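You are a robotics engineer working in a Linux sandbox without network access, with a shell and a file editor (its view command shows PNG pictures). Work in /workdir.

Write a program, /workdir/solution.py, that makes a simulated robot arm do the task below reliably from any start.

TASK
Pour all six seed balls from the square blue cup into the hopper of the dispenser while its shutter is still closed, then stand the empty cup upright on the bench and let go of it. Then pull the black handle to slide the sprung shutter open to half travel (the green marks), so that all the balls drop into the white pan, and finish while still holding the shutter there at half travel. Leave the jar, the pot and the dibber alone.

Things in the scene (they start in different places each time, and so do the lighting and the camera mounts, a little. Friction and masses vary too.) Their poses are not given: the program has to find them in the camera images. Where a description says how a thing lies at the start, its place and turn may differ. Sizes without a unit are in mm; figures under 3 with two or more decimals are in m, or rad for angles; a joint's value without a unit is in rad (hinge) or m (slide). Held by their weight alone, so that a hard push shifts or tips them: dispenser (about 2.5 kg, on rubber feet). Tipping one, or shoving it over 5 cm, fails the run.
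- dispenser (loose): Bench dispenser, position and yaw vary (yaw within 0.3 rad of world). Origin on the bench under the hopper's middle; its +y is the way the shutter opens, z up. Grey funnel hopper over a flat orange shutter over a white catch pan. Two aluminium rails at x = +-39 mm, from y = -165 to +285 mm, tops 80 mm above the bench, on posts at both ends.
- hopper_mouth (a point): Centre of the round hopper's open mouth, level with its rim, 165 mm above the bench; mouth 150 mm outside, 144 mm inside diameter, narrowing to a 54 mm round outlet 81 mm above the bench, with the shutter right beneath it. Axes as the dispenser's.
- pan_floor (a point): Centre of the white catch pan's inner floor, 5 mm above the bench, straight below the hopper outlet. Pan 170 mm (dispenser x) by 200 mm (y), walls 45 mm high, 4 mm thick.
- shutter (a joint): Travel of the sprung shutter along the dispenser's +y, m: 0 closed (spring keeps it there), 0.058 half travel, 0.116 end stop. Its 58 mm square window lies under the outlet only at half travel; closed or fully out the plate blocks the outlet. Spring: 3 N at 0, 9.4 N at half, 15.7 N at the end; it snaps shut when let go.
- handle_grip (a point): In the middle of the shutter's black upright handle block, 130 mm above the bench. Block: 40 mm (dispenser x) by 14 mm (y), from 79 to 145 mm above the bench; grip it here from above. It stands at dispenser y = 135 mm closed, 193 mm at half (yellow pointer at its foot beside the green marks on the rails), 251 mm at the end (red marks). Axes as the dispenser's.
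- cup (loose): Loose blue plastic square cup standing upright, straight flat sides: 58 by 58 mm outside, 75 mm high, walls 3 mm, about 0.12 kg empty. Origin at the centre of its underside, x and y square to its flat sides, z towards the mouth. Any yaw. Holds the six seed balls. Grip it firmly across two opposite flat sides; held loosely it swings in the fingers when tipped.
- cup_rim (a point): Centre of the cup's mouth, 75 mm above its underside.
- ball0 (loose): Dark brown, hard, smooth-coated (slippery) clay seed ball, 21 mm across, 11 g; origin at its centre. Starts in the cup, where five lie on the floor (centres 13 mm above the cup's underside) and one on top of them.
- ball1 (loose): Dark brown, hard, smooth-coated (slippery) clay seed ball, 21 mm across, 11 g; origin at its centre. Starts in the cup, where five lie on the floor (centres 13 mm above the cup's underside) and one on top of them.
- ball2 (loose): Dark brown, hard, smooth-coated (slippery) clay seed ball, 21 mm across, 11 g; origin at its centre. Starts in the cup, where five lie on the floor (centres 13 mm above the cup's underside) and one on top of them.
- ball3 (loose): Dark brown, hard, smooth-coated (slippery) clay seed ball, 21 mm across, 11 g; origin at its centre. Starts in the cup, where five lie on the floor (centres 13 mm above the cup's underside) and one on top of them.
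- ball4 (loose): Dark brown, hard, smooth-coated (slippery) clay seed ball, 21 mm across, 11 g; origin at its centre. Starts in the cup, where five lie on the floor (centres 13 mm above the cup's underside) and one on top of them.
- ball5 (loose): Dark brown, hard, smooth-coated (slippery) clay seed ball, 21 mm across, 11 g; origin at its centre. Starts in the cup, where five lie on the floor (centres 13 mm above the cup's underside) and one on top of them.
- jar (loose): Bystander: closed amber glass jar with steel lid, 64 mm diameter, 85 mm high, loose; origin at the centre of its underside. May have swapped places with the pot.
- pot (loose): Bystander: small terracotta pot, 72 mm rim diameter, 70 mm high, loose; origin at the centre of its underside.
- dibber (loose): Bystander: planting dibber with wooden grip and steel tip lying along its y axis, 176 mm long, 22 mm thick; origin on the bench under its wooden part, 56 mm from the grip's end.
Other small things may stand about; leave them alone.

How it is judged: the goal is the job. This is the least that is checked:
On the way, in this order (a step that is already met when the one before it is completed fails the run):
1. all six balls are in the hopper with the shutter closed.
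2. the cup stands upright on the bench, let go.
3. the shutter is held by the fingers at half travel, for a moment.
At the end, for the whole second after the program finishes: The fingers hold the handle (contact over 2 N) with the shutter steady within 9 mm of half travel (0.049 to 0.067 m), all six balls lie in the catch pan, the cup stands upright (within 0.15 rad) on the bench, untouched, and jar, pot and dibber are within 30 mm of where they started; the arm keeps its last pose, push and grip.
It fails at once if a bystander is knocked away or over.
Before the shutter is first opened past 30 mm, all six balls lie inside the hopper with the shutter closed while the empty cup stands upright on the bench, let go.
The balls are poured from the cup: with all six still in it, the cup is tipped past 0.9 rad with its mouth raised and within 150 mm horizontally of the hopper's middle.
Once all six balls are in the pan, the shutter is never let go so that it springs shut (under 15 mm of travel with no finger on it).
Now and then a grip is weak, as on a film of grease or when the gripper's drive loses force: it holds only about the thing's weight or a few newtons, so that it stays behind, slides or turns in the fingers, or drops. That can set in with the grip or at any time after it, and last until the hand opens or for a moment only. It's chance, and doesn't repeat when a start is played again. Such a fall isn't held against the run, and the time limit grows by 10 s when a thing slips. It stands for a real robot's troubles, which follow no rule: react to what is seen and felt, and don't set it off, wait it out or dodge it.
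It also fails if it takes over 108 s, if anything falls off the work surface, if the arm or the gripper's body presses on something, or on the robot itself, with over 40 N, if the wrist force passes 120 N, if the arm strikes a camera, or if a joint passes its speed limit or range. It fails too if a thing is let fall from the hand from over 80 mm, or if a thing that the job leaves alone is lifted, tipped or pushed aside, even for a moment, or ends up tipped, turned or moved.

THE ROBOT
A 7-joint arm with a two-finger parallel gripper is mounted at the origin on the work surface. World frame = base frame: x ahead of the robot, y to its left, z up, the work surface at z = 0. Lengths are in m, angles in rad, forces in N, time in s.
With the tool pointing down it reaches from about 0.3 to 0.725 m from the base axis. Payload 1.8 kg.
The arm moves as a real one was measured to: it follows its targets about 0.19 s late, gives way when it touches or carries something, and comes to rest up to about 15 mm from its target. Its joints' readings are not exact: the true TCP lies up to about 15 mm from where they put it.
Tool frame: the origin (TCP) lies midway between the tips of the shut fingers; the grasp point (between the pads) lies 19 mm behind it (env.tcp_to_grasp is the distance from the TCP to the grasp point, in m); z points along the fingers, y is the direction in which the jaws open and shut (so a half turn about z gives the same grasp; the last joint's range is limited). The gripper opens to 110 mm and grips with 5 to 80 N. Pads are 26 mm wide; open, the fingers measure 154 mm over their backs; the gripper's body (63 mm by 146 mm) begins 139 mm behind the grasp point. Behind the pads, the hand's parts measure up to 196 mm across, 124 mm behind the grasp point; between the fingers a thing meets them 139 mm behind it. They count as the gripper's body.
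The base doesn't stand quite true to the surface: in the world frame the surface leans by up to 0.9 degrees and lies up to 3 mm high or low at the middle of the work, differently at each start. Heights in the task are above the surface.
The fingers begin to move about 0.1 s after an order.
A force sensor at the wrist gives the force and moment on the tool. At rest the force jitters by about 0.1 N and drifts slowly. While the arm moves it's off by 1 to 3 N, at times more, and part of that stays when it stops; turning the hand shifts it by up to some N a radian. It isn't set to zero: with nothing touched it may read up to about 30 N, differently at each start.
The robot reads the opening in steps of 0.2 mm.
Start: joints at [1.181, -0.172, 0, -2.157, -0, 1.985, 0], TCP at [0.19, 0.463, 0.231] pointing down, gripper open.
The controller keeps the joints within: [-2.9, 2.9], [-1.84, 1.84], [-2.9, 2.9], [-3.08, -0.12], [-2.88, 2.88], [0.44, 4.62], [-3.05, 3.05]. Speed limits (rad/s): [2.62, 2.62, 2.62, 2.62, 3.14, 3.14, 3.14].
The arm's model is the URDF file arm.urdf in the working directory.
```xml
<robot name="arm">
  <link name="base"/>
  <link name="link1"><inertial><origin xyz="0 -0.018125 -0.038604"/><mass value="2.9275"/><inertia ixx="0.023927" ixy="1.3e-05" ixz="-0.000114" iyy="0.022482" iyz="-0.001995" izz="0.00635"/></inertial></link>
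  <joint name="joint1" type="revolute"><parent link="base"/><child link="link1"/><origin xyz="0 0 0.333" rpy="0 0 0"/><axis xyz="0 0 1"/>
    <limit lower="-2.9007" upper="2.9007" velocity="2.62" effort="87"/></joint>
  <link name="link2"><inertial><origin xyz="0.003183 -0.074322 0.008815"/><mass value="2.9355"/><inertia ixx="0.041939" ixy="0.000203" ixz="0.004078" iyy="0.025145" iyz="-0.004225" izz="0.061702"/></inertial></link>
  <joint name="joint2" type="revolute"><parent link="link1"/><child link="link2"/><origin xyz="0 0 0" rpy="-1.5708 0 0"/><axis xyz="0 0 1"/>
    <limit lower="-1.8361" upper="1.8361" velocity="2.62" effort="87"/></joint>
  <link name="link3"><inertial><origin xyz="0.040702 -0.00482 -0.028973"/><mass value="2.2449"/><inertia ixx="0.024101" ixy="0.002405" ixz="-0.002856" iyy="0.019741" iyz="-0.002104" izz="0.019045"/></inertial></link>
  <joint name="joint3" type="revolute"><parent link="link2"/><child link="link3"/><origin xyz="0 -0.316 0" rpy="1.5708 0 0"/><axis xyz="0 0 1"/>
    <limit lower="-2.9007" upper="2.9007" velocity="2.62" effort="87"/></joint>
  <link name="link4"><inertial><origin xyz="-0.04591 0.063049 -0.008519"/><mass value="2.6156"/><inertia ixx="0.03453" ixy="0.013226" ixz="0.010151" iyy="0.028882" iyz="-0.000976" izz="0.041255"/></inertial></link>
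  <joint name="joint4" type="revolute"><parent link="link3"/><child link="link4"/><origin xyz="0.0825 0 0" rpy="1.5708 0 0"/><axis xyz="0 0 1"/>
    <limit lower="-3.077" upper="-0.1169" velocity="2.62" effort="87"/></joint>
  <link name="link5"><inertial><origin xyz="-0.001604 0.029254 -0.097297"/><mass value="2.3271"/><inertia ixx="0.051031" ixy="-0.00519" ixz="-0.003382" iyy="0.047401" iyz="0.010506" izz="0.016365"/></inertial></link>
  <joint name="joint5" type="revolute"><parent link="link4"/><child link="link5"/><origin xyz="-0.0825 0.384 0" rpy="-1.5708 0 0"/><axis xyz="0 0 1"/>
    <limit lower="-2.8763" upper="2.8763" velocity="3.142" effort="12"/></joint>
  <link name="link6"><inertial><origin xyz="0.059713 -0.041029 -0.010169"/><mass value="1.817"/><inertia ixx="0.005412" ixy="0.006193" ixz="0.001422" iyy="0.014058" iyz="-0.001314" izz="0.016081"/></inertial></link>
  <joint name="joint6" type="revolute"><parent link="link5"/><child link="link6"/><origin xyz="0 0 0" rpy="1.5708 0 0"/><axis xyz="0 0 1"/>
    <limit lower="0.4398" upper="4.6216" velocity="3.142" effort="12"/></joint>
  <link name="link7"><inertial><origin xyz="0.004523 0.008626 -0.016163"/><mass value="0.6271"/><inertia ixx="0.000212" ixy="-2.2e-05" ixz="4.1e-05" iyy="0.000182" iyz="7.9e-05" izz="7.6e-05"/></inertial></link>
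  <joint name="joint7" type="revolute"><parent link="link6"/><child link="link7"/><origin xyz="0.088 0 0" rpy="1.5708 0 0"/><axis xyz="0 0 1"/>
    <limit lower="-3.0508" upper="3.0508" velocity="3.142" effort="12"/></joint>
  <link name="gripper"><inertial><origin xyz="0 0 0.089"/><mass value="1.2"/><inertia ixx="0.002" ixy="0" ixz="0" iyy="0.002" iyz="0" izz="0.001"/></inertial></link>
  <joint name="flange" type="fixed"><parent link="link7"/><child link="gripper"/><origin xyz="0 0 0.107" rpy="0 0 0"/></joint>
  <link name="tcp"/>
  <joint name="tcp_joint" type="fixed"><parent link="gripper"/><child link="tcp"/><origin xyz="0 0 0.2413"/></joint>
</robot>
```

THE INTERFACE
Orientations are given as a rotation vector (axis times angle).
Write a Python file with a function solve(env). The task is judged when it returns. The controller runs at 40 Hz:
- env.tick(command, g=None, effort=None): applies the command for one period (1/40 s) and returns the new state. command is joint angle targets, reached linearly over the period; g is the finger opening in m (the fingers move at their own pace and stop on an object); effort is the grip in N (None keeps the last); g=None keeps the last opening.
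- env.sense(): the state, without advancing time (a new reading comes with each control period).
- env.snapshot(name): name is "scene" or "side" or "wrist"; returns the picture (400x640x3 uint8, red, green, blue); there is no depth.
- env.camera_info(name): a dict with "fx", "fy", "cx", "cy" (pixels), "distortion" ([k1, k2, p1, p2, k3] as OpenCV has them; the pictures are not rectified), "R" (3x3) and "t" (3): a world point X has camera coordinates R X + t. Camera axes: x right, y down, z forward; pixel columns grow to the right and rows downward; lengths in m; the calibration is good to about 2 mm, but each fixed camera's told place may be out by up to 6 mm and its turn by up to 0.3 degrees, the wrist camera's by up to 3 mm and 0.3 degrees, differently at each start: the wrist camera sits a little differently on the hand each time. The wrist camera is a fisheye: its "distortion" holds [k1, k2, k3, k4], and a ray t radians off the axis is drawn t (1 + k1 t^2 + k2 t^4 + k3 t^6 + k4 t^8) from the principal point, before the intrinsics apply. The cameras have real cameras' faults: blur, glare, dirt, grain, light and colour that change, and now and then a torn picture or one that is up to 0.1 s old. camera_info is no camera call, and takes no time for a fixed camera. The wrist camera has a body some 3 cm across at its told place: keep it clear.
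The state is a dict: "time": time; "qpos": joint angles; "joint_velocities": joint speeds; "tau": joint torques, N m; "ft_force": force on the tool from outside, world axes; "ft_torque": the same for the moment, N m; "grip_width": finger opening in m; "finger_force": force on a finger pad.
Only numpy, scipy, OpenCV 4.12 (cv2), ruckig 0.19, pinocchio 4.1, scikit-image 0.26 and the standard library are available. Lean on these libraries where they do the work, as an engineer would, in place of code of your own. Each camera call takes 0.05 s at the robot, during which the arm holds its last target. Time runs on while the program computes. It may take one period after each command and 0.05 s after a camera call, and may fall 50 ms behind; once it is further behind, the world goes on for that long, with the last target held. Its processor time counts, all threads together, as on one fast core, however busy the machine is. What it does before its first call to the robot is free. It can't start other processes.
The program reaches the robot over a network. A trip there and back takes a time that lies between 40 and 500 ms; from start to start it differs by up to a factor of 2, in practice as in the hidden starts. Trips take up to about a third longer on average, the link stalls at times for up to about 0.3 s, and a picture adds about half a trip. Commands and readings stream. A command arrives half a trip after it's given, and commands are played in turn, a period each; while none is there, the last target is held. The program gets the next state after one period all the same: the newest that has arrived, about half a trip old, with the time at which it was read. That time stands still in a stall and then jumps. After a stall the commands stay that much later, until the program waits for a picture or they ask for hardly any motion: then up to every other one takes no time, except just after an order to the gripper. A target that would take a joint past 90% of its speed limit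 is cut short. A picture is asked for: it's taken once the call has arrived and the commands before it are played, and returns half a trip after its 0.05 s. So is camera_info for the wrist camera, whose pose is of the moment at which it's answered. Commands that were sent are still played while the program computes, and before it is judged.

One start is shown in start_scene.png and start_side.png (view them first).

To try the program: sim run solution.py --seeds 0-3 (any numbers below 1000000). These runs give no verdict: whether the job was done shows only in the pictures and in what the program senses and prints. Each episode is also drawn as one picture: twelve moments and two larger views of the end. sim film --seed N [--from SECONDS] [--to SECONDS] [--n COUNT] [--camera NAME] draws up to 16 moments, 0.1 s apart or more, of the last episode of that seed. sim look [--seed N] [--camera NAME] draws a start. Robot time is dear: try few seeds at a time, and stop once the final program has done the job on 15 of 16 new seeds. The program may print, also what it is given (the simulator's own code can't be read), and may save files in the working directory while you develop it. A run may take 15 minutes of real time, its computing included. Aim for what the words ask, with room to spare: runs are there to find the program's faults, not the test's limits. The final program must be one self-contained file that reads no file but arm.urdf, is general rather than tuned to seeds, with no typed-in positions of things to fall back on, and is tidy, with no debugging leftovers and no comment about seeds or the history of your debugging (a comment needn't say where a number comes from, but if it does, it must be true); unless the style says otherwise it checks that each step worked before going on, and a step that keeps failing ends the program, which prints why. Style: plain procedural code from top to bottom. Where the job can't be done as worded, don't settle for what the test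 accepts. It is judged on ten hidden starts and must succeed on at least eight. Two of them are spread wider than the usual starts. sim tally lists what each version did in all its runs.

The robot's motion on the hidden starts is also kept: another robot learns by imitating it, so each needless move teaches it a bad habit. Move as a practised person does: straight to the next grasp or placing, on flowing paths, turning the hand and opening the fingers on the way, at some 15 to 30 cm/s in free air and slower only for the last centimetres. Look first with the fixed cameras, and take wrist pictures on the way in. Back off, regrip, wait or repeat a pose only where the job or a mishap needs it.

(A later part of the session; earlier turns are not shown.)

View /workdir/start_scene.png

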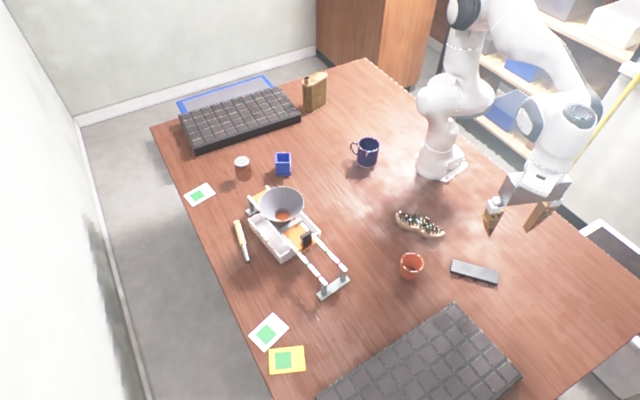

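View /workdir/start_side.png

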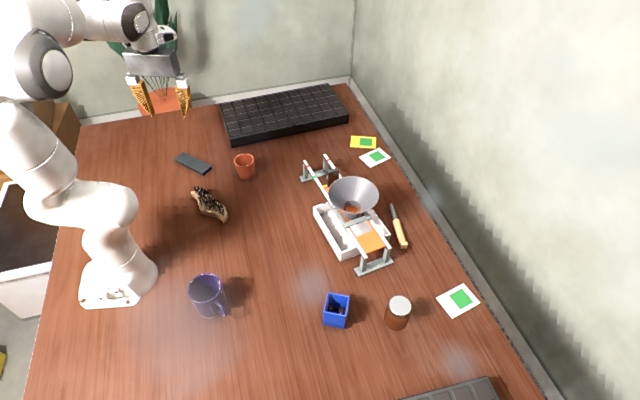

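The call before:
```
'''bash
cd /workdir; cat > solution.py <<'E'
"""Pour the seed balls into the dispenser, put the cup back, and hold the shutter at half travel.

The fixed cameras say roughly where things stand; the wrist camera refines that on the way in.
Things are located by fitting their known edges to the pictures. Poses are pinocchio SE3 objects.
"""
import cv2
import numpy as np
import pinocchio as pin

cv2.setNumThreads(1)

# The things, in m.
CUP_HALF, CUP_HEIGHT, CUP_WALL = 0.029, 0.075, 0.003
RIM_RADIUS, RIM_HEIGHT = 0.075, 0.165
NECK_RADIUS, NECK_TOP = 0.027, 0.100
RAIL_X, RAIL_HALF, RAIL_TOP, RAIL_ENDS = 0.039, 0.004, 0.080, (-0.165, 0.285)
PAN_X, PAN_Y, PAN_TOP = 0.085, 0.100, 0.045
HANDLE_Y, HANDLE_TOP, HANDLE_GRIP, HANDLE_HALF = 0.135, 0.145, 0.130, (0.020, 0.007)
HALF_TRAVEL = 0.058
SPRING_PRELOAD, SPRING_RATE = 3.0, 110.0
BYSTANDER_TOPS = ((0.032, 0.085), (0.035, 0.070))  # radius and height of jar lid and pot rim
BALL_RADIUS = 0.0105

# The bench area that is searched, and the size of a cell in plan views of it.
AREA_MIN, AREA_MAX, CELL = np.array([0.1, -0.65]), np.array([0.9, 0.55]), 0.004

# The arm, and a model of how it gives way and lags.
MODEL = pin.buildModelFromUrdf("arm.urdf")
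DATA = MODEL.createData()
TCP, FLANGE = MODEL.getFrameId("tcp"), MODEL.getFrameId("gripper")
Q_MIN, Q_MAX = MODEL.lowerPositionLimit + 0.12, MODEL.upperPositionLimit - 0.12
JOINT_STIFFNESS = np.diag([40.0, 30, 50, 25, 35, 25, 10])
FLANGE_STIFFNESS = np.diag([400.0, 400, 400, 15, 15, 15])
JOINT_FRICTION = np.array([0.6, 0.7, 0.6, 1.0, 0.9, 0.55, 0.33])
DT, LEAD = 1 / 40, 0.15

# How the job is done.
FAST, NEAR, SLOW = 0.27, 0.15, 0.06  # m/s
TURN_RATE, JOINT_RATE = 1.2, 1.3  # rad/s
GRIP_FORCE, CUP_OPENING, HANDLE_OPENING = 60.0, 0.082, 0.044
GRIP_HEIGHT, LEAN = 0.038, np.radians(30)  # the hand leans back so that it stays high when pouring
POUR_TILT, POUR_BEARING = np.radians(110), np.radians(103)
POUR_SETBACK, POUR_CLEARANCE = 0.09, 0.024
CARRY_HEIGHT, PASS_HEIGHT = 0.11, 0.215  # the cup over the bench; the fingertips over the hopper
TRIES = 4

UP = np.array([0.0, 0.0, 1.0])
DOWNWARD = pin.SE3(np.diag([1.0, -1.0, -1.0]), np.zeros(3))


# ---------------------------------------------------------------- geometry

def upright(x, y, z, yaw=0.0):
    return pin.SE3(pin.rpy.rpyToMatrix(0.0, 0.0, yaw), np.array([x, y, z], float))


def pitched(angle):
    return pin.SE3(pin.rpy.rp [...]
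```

```text
0
DBG dispenser 0.681 [(([0.466, 0.032, 0.   ]), (-0.278)), (([0.473, 0.035, 0.   ]), (-0.296))]
DBG cup 0.517 [(([ 0.571, -0.221,  0.   ]), (0.454)), (([ 0.578, -0.217, -0.   ]), (0.427))]
DBG cup 0.188 [(([ 0.18 , -0.189,  0.   ]), (1.584)), (([ 0.208, -0.132,  0.   ]), (0.567))]
DBG cup 0.121 [(([ 0.892,  0.316, -0.   ]), (0.357)), (([ 0.854,  0.29 , -0.   ]), (0.167))]
DBG side 0.805 0.294 0.039 0.000
DBG side 2.376 1.625 0.041 4.815e-05
0.233
1
DBG dispenser 0.649 [(([0.483, 0.173, 0.   ]), (0.277)), (([0.478, 0.163, 0.   ]), (0.262))]
DBG cup 0.418 [(([ 0.532, -0.285,  0.   ]), (0.246)), (([ 0.528, -0.297, -0.   ]), (0.225))]
DBG cup 0.163 [(([ 0.203, -0.17 ,  0.   ]), (1.427)), (([ 0.211, -0.129, -0.   ]), (0.897))]
DBG cup 0.092 [(([ 0.512,  0.278, -0.   ]), (0.303)), (([0.538, 0.288, 0.   ]), (0.645))]
DBG side 0.738 0.361 0.105 0.000
DBG side 2.309 1.209 0.054 0.000
0.257
2
DBG dispenser 0.659 [(([0.631, 0.137, 0.   ]), (-0.238)), (([0.636, 0.133, 0.   ]), (-0.225))]
DBG cup 0.479 [(([ 0.374, -0.242,  0.   ]), (0.537)), (([ 0.375, -0.258, -0.   ]), (0.481))]
DBG cup 0.106 [(([0.547, 0.076, 0.   ]), (0.206)), (([ 0.563,  0.082, -0.   ]), (1.340))]
DBG cup 0.116 [(([ 0.694,  0.159, -0.   ]), (1.378)), (([ 0.678,  0.055, -0.   ]), (1.340))]
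DBG side -0.472 1.946 0.175 0.026
DBG side 1.097 0.002 0.253 1.079e-05
0.282
3
DBG dispenser 0.673 [(([ 0.574, -0.002, -0.   ]), (0.046)), (([ 0.571, -0.01 ,  0.   ]), (0.046))]
DBG cup 0.487 [(([ 0.411, -0.335,  0.   ]), (0.351)), (([ 0.403, -0.346, -0.   ]), (0.298))]
DBG cup 0.250 [(([ 0.215, -0.163,  0.   ]), (0.340)), (([ 0.211, -0.137, -0.   ]), (0.739))]
DBG cup 0.105 [(([ 0.633,  0.014, -0.   ]), (0.182)), (([ 0.63 , -0.087, -0.   ]), (1.161))]
DBG side 1.022 0.077 0.115 2.456e-06
DBG side 2.592 1.492 0.159 5.197e-06
0.269
4
DBG dispenser 0.675 [(([0.521, 0.036, 0.   ]), (-0.240)), (([0.521, 0.039, 0.   ]), (-0.250))]
DBG cup 0.466 [(([ 0.448, -0.29 ,  0.   ]), (1.259)), (([ 0.452, -0.282, -0.   ]), (1.387))]
DBG cup 0.165 [(([ 0.196, -0.175,  0.   ]), (0.616)), (([ 0.206, -0.113,  0.   ]), (0.978))]
DBG cup 0.154 [(([ 0.561, -0.005, -0.   ]), (1.574)), (([ 0.559, -0.048, -0.   ]), (1.333))]
DBG side 0.319 1.461 0.078 1.294e-05
DBG side 1.890 0.790 0.135 0.000
0.276
5
DBG dispenser 0.631 [(([0.629, 0.121, 0.   ]), (-0.114)), (([0.625, 0.128, 0.   ]), (-0.115))]
DBG cup 0.474 [(([ 0.534, -0.436,  0.   ]), (1.486)), (([ 0.528, -0.443,  0.   ]), (1.455))]
DBG cup 0.198 [(([ 0.191, -0.194,  0.   ]), (0.007)), (([ 0.21 , -0.134, -0.   ]), (1.243))]
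DBG cup 0.117 [(([ 0.9  ,  0.316, -0.   ]), (0.389)), (([ 0.858,  0.29 , -0.   ]), (0.261))]
DBG side 0.591 0.588 0.139 0.000
DBG side 2.162 2.588 0.139 0.035
0.284
6
DBG dispenser 0.585 [(([0.631, 0.167, 0.   ]), (-0.078)), (([0.63 , 0.173, 0.   ]), (-0.090))]
DBG cup 0.624 [(([ 0.507, -0.443,  0.   ]), (0.726)), (([ 0.507, -0.429,  0.   ]), (0.756))]
DBG cup 0.215 [(([ 0.2  , -0.188,  0.   ]), (0.390)), (([ 0.212, -0.113,  0.   ]), (1.123))]
DBG cup 0.064 [(([0.57 , 0.553, 0.   ]), (0.036)), (([ 0.578,  0.532, -0.   ]), (0.824))]
DBG side -0.118 2.510 0.121 8.456e-05
DBG side 1.452 0.352 0.177 0.000
0.272
7
DBG dispenser 0.714 [(([ 0.442,  0.067, -0.   ]), (-0.173)), (([0.447, 0.067, 0.   ]), (-0.167))]
DBG cup 0.470 [(([ 0.533, -0.321,  0.   ]), (1.041)), (([ 0.538, -0.326, -0.   ]), (1.094))]
DBG cup 0.183 [(([ 0.201, -0.167,  0.   ]), (0.228)), (([ 0.206, -0.127,  0.   ]), (0.883))]
DBG cup 0.111 [(([ 0.895,  0.317, -0.   ]), (0.332)), (([ 0.855,  0.293, -0.   ]), (0.195))]
DBG side 0.040 2.578 0.043 3.968e-05
DBG side 1.611 0.511 0.031 0.000
0.247
8
DBG dispenser 0.668 [(([ 0.562,  0.149, -0.   ]), (0.147)), (([ 0.556,  0.14 , -0.   ]), (0.163))]
DBG cup 0.458 [(([ 0.457, -0.355, -0.   ]), (1.208)), (([ 0.453, -0.359,  0.   ]), (1.363))]
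DBG cup 0.194 [(([ 0.202, -0.176,  0.   ]), (0.767)), (([ 0.206, -0.137,  0.   ]), (1.109))]
DBG cup 0.063 [(([0.412, 0.536, 0.   ]), (-0.024)), (([ 0.422,  0.524, -0.   ]), (0.799))]
DBG side 0.379 1.288 0.162 2.226e-05
DBG side 1.950 0.850 0.126 0.000
0.243
9
DBG dispenser 0.712 [(([0.615, 0.129, 0.   ]), (0.170)), (([0.608, 0.124, 0.   ]), (0.167))]
DBG cup 0.463 [(([ 0.436, -0.36 ,  0.   ]), (0.517)), (([ 0.434, -0.361, -0.   ]), (0.576))]
DBG cup 0.189 [(([ 0.199, -0.169,  0.   ]), (1.484)), (([ 0.204, -0.127,  0.   ]), (1.180))]
DBG cup 0.093 [(([ 0.538,  0.102, -0.   ]), (1.057)), (([0.563, 0.077, 0.   ]), (0.416))]
DBG side -0.331 2.092 0.165 1.267e-05
DBG side 1.238 0.138 0.175 0.000
0.246
10
DBG dispenser 0.722 [(([0.652, 0.038, 0.   ]), (-0.204)), (([0.647, 0.042, 0.   ]), (-0.210))]
DBG cup 0.334 [(([ 0.381, -0.424,  0.   ]), (0.411)), (([ 0.378, -0.421, -0.   ]), (0.455))]
DBG cup 0.147 [(([ 0.205, -0.163,  0.   ]), (1.253)), (([ 0.205, -0.116, -0.   ]), (0.992))]
DBG cup 0.068 [(([0.402, 0.547, 0.   ]), (-0.022)), (([ 0.4  ,  0.493, -0.   ]), (0.932))]
DBG side -0.298 2.124 0.186 2.425e-05
DBG side 1.271 0.171 0.191 0.000
0.256
11
DBG dispenser 0.698 [(([ 0.422, -0.045,  0.   ]), (-0.275)), (([ 0.423, -0.045,  0.   ]), (-0.276))]
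DBG cup 0.419 [(([ 0.553, -0.297,  0.   ]), (0.791)), (([ 0.554, -0.297, -0.   ]), (0.710))]
DBG cup 0.093 [(([ 0.866,  0.313, -0.   ]), (0.491)), (([ 0.858,  0.286, -0.   ]), (0.269))]
DBG cup 0.082 [(([0.389, 0.009, 0.   ]), (0.711)), (([ 0.375,  0.039, -0.   ]), (-0.125))]
DBG side -0.327 2.137 0.064 1.175e-05
DBG side 1.243 0.143 0.067 0.000
0.254
12
DBG dispenser 0.684 [(([0.535, 0.171, 0.   ]), (-0.184)), (([0.521, 0.174, 0.   ]), (-0.190))]
DBG cup 0.432 [(([ 0.47, -0.26, -0.  ]), (1.310)), (([ 0.463, -0.253,  0.   ]), (1.451))]
DBG cup 0.170 [(([ 0.198, -0.183,  0.   ]), (0.199)), (([ 0.215, -0.157,  0.   ]), (-0.167))]
DBG cup 0.077 [(([ 0.906,  0.316, -0.   ]), (0.203)), (([ 0.852,  0.25 , -0.   ]), (0.218))]
DBG side 0.312 1.481 0.140 1.364e-05
DBG side 1.883 0.783 0.140 0.000
0.283
13
DBG dispenser 0.676 [(([0.516, 0.095, 0.   ]), (-0.136)), (([0.512, 0.096, 0.   ]), (-0.146))]
DBG cup 0.509 [(([ 0.532, -0.196,  0.   ]), (0.224)), (([ 0.529, -0.195, -0.   ]), (0.079))]
DBG cup 0.266 [(([ 0.204, -0.17 ,  0.   ]), (1.387)), (([ 0.204, -0.127, -0.   ]), (1.012))]
DBG cup 0.108 [(([0.417, 0.034, 0.   ]), (0.141)), (([0.449, 0.069, 0.   ]), (1.411))]
DBG side 0.504 0.907 0.056 5.919e-06
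DBG side 2.075 0.975 0.041 0.000
0.236
14
DBG dispenser 0.694 [(([ 0.462, -0.001, -0.   ]), (0.209)), (([ 0.458, -0.013,  0.   ]), (0.219))]
DBG cup 0.567 [(([ 0.606, -0.233, -0.   ]), (0.124)), (([ 0.601, -0.244, -0.   ]), (0.031))]
DBG cup 0.262 [(([ 0.207, -0.162,  0.   ]), (0.346)), (([ 0.207, -0.135,  0.   ]), (1.024))]
DBG cup 0.127 [(([ 0.504,  0.084, -0.   ]), (0.185)), (([0.519, 0.087, 0.   ]), (0.544))]
DBG side 0.453 1.074 0.018 5.552e-05
DBG side 2.024 0.924 0.027 1.015e-05
0.263
15
DBG dispenser 0.684 [(([0.646, 0.07 , 0.   ]), (-0.253)), (([0.643, 0.063, 0.   ]), (-0.274))]
DBG cup 0.505 [(([ 0.566, -0.335, -0.   ]), (0.377)), (([ 0.561, -0.35 ,  0.   ]), (0.417))]
DBG cup 0.237 [(([ 0.201, -0.167,  0.   ]), (0.253)), (([ 0.203, -0.126,  0.   ]), (0.966))]
DBG cup 0.113 [(([ 0.897,  0.319, -0.   ]), (0.339)), (([ 0.852,  0.284, -0.   ]), (0.140))]
DBG side 0.943 0.156 0.063 0.000
DBG side 2.514 2.340 0.016 0.079
0.273
16
DBG dispenser 0.710 [(([0.621, 0.142, 0.   ]), (-0.089)), (([0.619, 0.133, 0.   ]), (-0.095))]
DBG cup 0.457 [(([ 0.601, -0.31 , -0.   ]), (1.010)), (([ 0.603, -0.321,  0.   ]), (0.824))]
DBG cup 0.163 [(([ 0.196, -0.174,  0.   ]), (1.516)), (([ 0.208, -0.126,  0.   ]), (1.077))]
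DBG cup 0.100 [(([0.552, 0.129, 0.   ]), (0.994)), (([ 0.562,  0.148, -0.   ]), (1.486))]
DBG side -0.170 2.477 0.035 5.515e-05
DBG side 1.400 0.300 0.042 0.000
0.209
17
DBG dispenser 0.641 [(([ 0.66, -0.  ,  0.  ]), (-0.063)), (([0.65 , 0.004, 0.   ]), (-0.073))]
DBG cup 0.405 [(([ 0.461, -0.288, -0.   ]), (0.208)), (([ 0.451, -0.292, -0.   ]), (0.098))]
DBG cup 0.153 [(([ 0.205, -0.177,  0.   ]), (1.448)), (([ 0.208, -0.135, -0.   ]), (1.265))]
DBG cup 0.056 [(([0.496, 0.544, 0.   ]), (-0.011)), (([0.52 , 0.561, 0.   ]), (0.184))]
DBG side 0.720 0.379 0.110 5.167e-06
DBG side 2.290 1.190 0.118 0.000
0.220
18
DBG dispenser 0.677 [(([0.508, 0.05 , 0.   ]), (-0.245)), (([0.505, 0.052, 0.   ]), (-0.247))]
DBG cup 0.406 [(([ 0.401, -0.402,  0.   ]), (1.410)), (([ 0.403, -0.406, -0.   ]), (-0.105))]
DBG cup 0.152 [(([ 0.211, -0.154,  0.   ]), (0.526)), (([ 0.206, -0.118,  0.   ]), (0.887))]
DBG cup 0.083 [(([ 0.903,  0.327, -0.   ]), (0.205)), (([ 0.859,  0.304, -0.   ]), (0.136))]
DBG side 0.654 0.447 0.155 4.268e-06
DBG side 2.224 1.124 0.237 0.000
0.265
19
DBG dispenser 0.712 [(([0.544, 0.018, 0.   ]), (-0.254)), (([0.549, 0.016, 0.   ]), (-0.257))]
DBG cup 0.472 [(([ 0.505, -0.315, -0.   ]), (-0.096)), (([ 0.508, -0.321, -0.   ]), (0.081))]
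DBG cup 0.229 [(([ 0.201, -0.169,  0.   ]), (0.457)), (([ 0.212, -0.129,  0.   ]), (0.990))]
DBG cup 0.106 [(([ 0.895,  0.319, -0.   ]), (0.384)), (([ 0.86 ,  0.295, -0.   ]), (0.158))]
DBG side 0.553 0.753 0.089 6.248e-06
DBG side 2.124 1.024 0.061 1.434e-06
0.269
20
DBG dispenser 0.673 [(([ 0.642, -0.013,  0.   ]), (0.021)), (([ 0.643, -0.013, -0.   ]), (0.022))]
DBG cup 0.516 [(([ 0.418, -0.359, -0.   ]), (1.131)), (([ 0.423, -0.357,  0.   ]), (1.106))]
DBG cup 0.206 [(([ 0.204, -0.17 ,  0.   ]), (0.722)), (([ 0.216, -0.131,  0.   ]), (1.042))]
DBG cup 0.119 [(([ 0.871, -0.301, -0.   ]), (0.753)), (([ 0.863, -0.345, -0.   ]), (0.174))]
DBG side 0.253 1.653 0.150 1.535e-05
DBG side 1.824 0.724 0.166 0.000
0.279
21
DBG dispenser 0.717 [(([ 0.618, -0.03 ,  0.   ]), (-0.243)), (([ 0.614, -0.032,  0.   ]), (-0.246))]
DBG cup 0.442 [(([ 0.364, -0.252,  0.   ]), (0.806)), (([ 0.363, -0.245, -0.   ]), (0.740))]
DBG cup 0.073 [(([ 0.207,  0.488, -0.   ]), (1.329)), (([ 0.217,  0.412, -0.   ]), (0.410))]
DBG cup 0.075 [(([ 0.417,  0.541, -0.   ]), (1.509)), (([0.43 , 0.528, 0.   ]), (0.495))]
DBG side -0.198 3.543 0.119 0.036
DBG side 1.372 0.272 0.144 9.847e-06
0.279
22
DBG dispenser 0.679 [(([ 0.639,  0.049, -0.   ]), (0.087)), (([0.641, 0.042, 0.   ]), (0.088))]
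DBG cup 0.517 [(([ 0.503, -0.228,  0.   ]), (0.385)), (([ 0.507, -0.234, -0.   ]), (0.301))]
DBG cup 0.248 [(([ 0.198, -0.164,  0.   ]), (0.358)), (([ 0.208, -0.13 ,  0.   ]), (1.460))]
DBG cup 0.094 [(([ 0.697,  0.069, -0.   ]), (0.206)), (([0.681, 0.037, 0.   ]), (0.470))]
DBG side 0.772 0.327 0.100 3.127e-05
DBG side 2.343 1.243 0.041 5.678e-05
0.265
23
DBG dispenser 0.677 [(([ 0.475,  0.102, -0.   ]), (-0.218)), (([0.473, 0.095, 0.   ]), (-0.215))]
DBG cup 0.533 [(([ 0.468, -0.333,  0.   ]), (0.395)), (([ 0.468, -0.337, -0.   ]), (0.396))]
DBG cup 0.249 [(([ 0.201, -0.166,  0.   ]), (0.387)), (([ 0.199, -0.13 ,  0.   ]), (0.991))]
DBG cup 0.110 [(([ 0.866, -0.292, -0.   ]), (0.823)), (([ 0.855, -0.345, -0.   ]), (0.181))]
DBG side 1.017 0.082 0.152 7.542e-05
DBG side 2.588 1.488 0.092 7.277e-05
0.293
```

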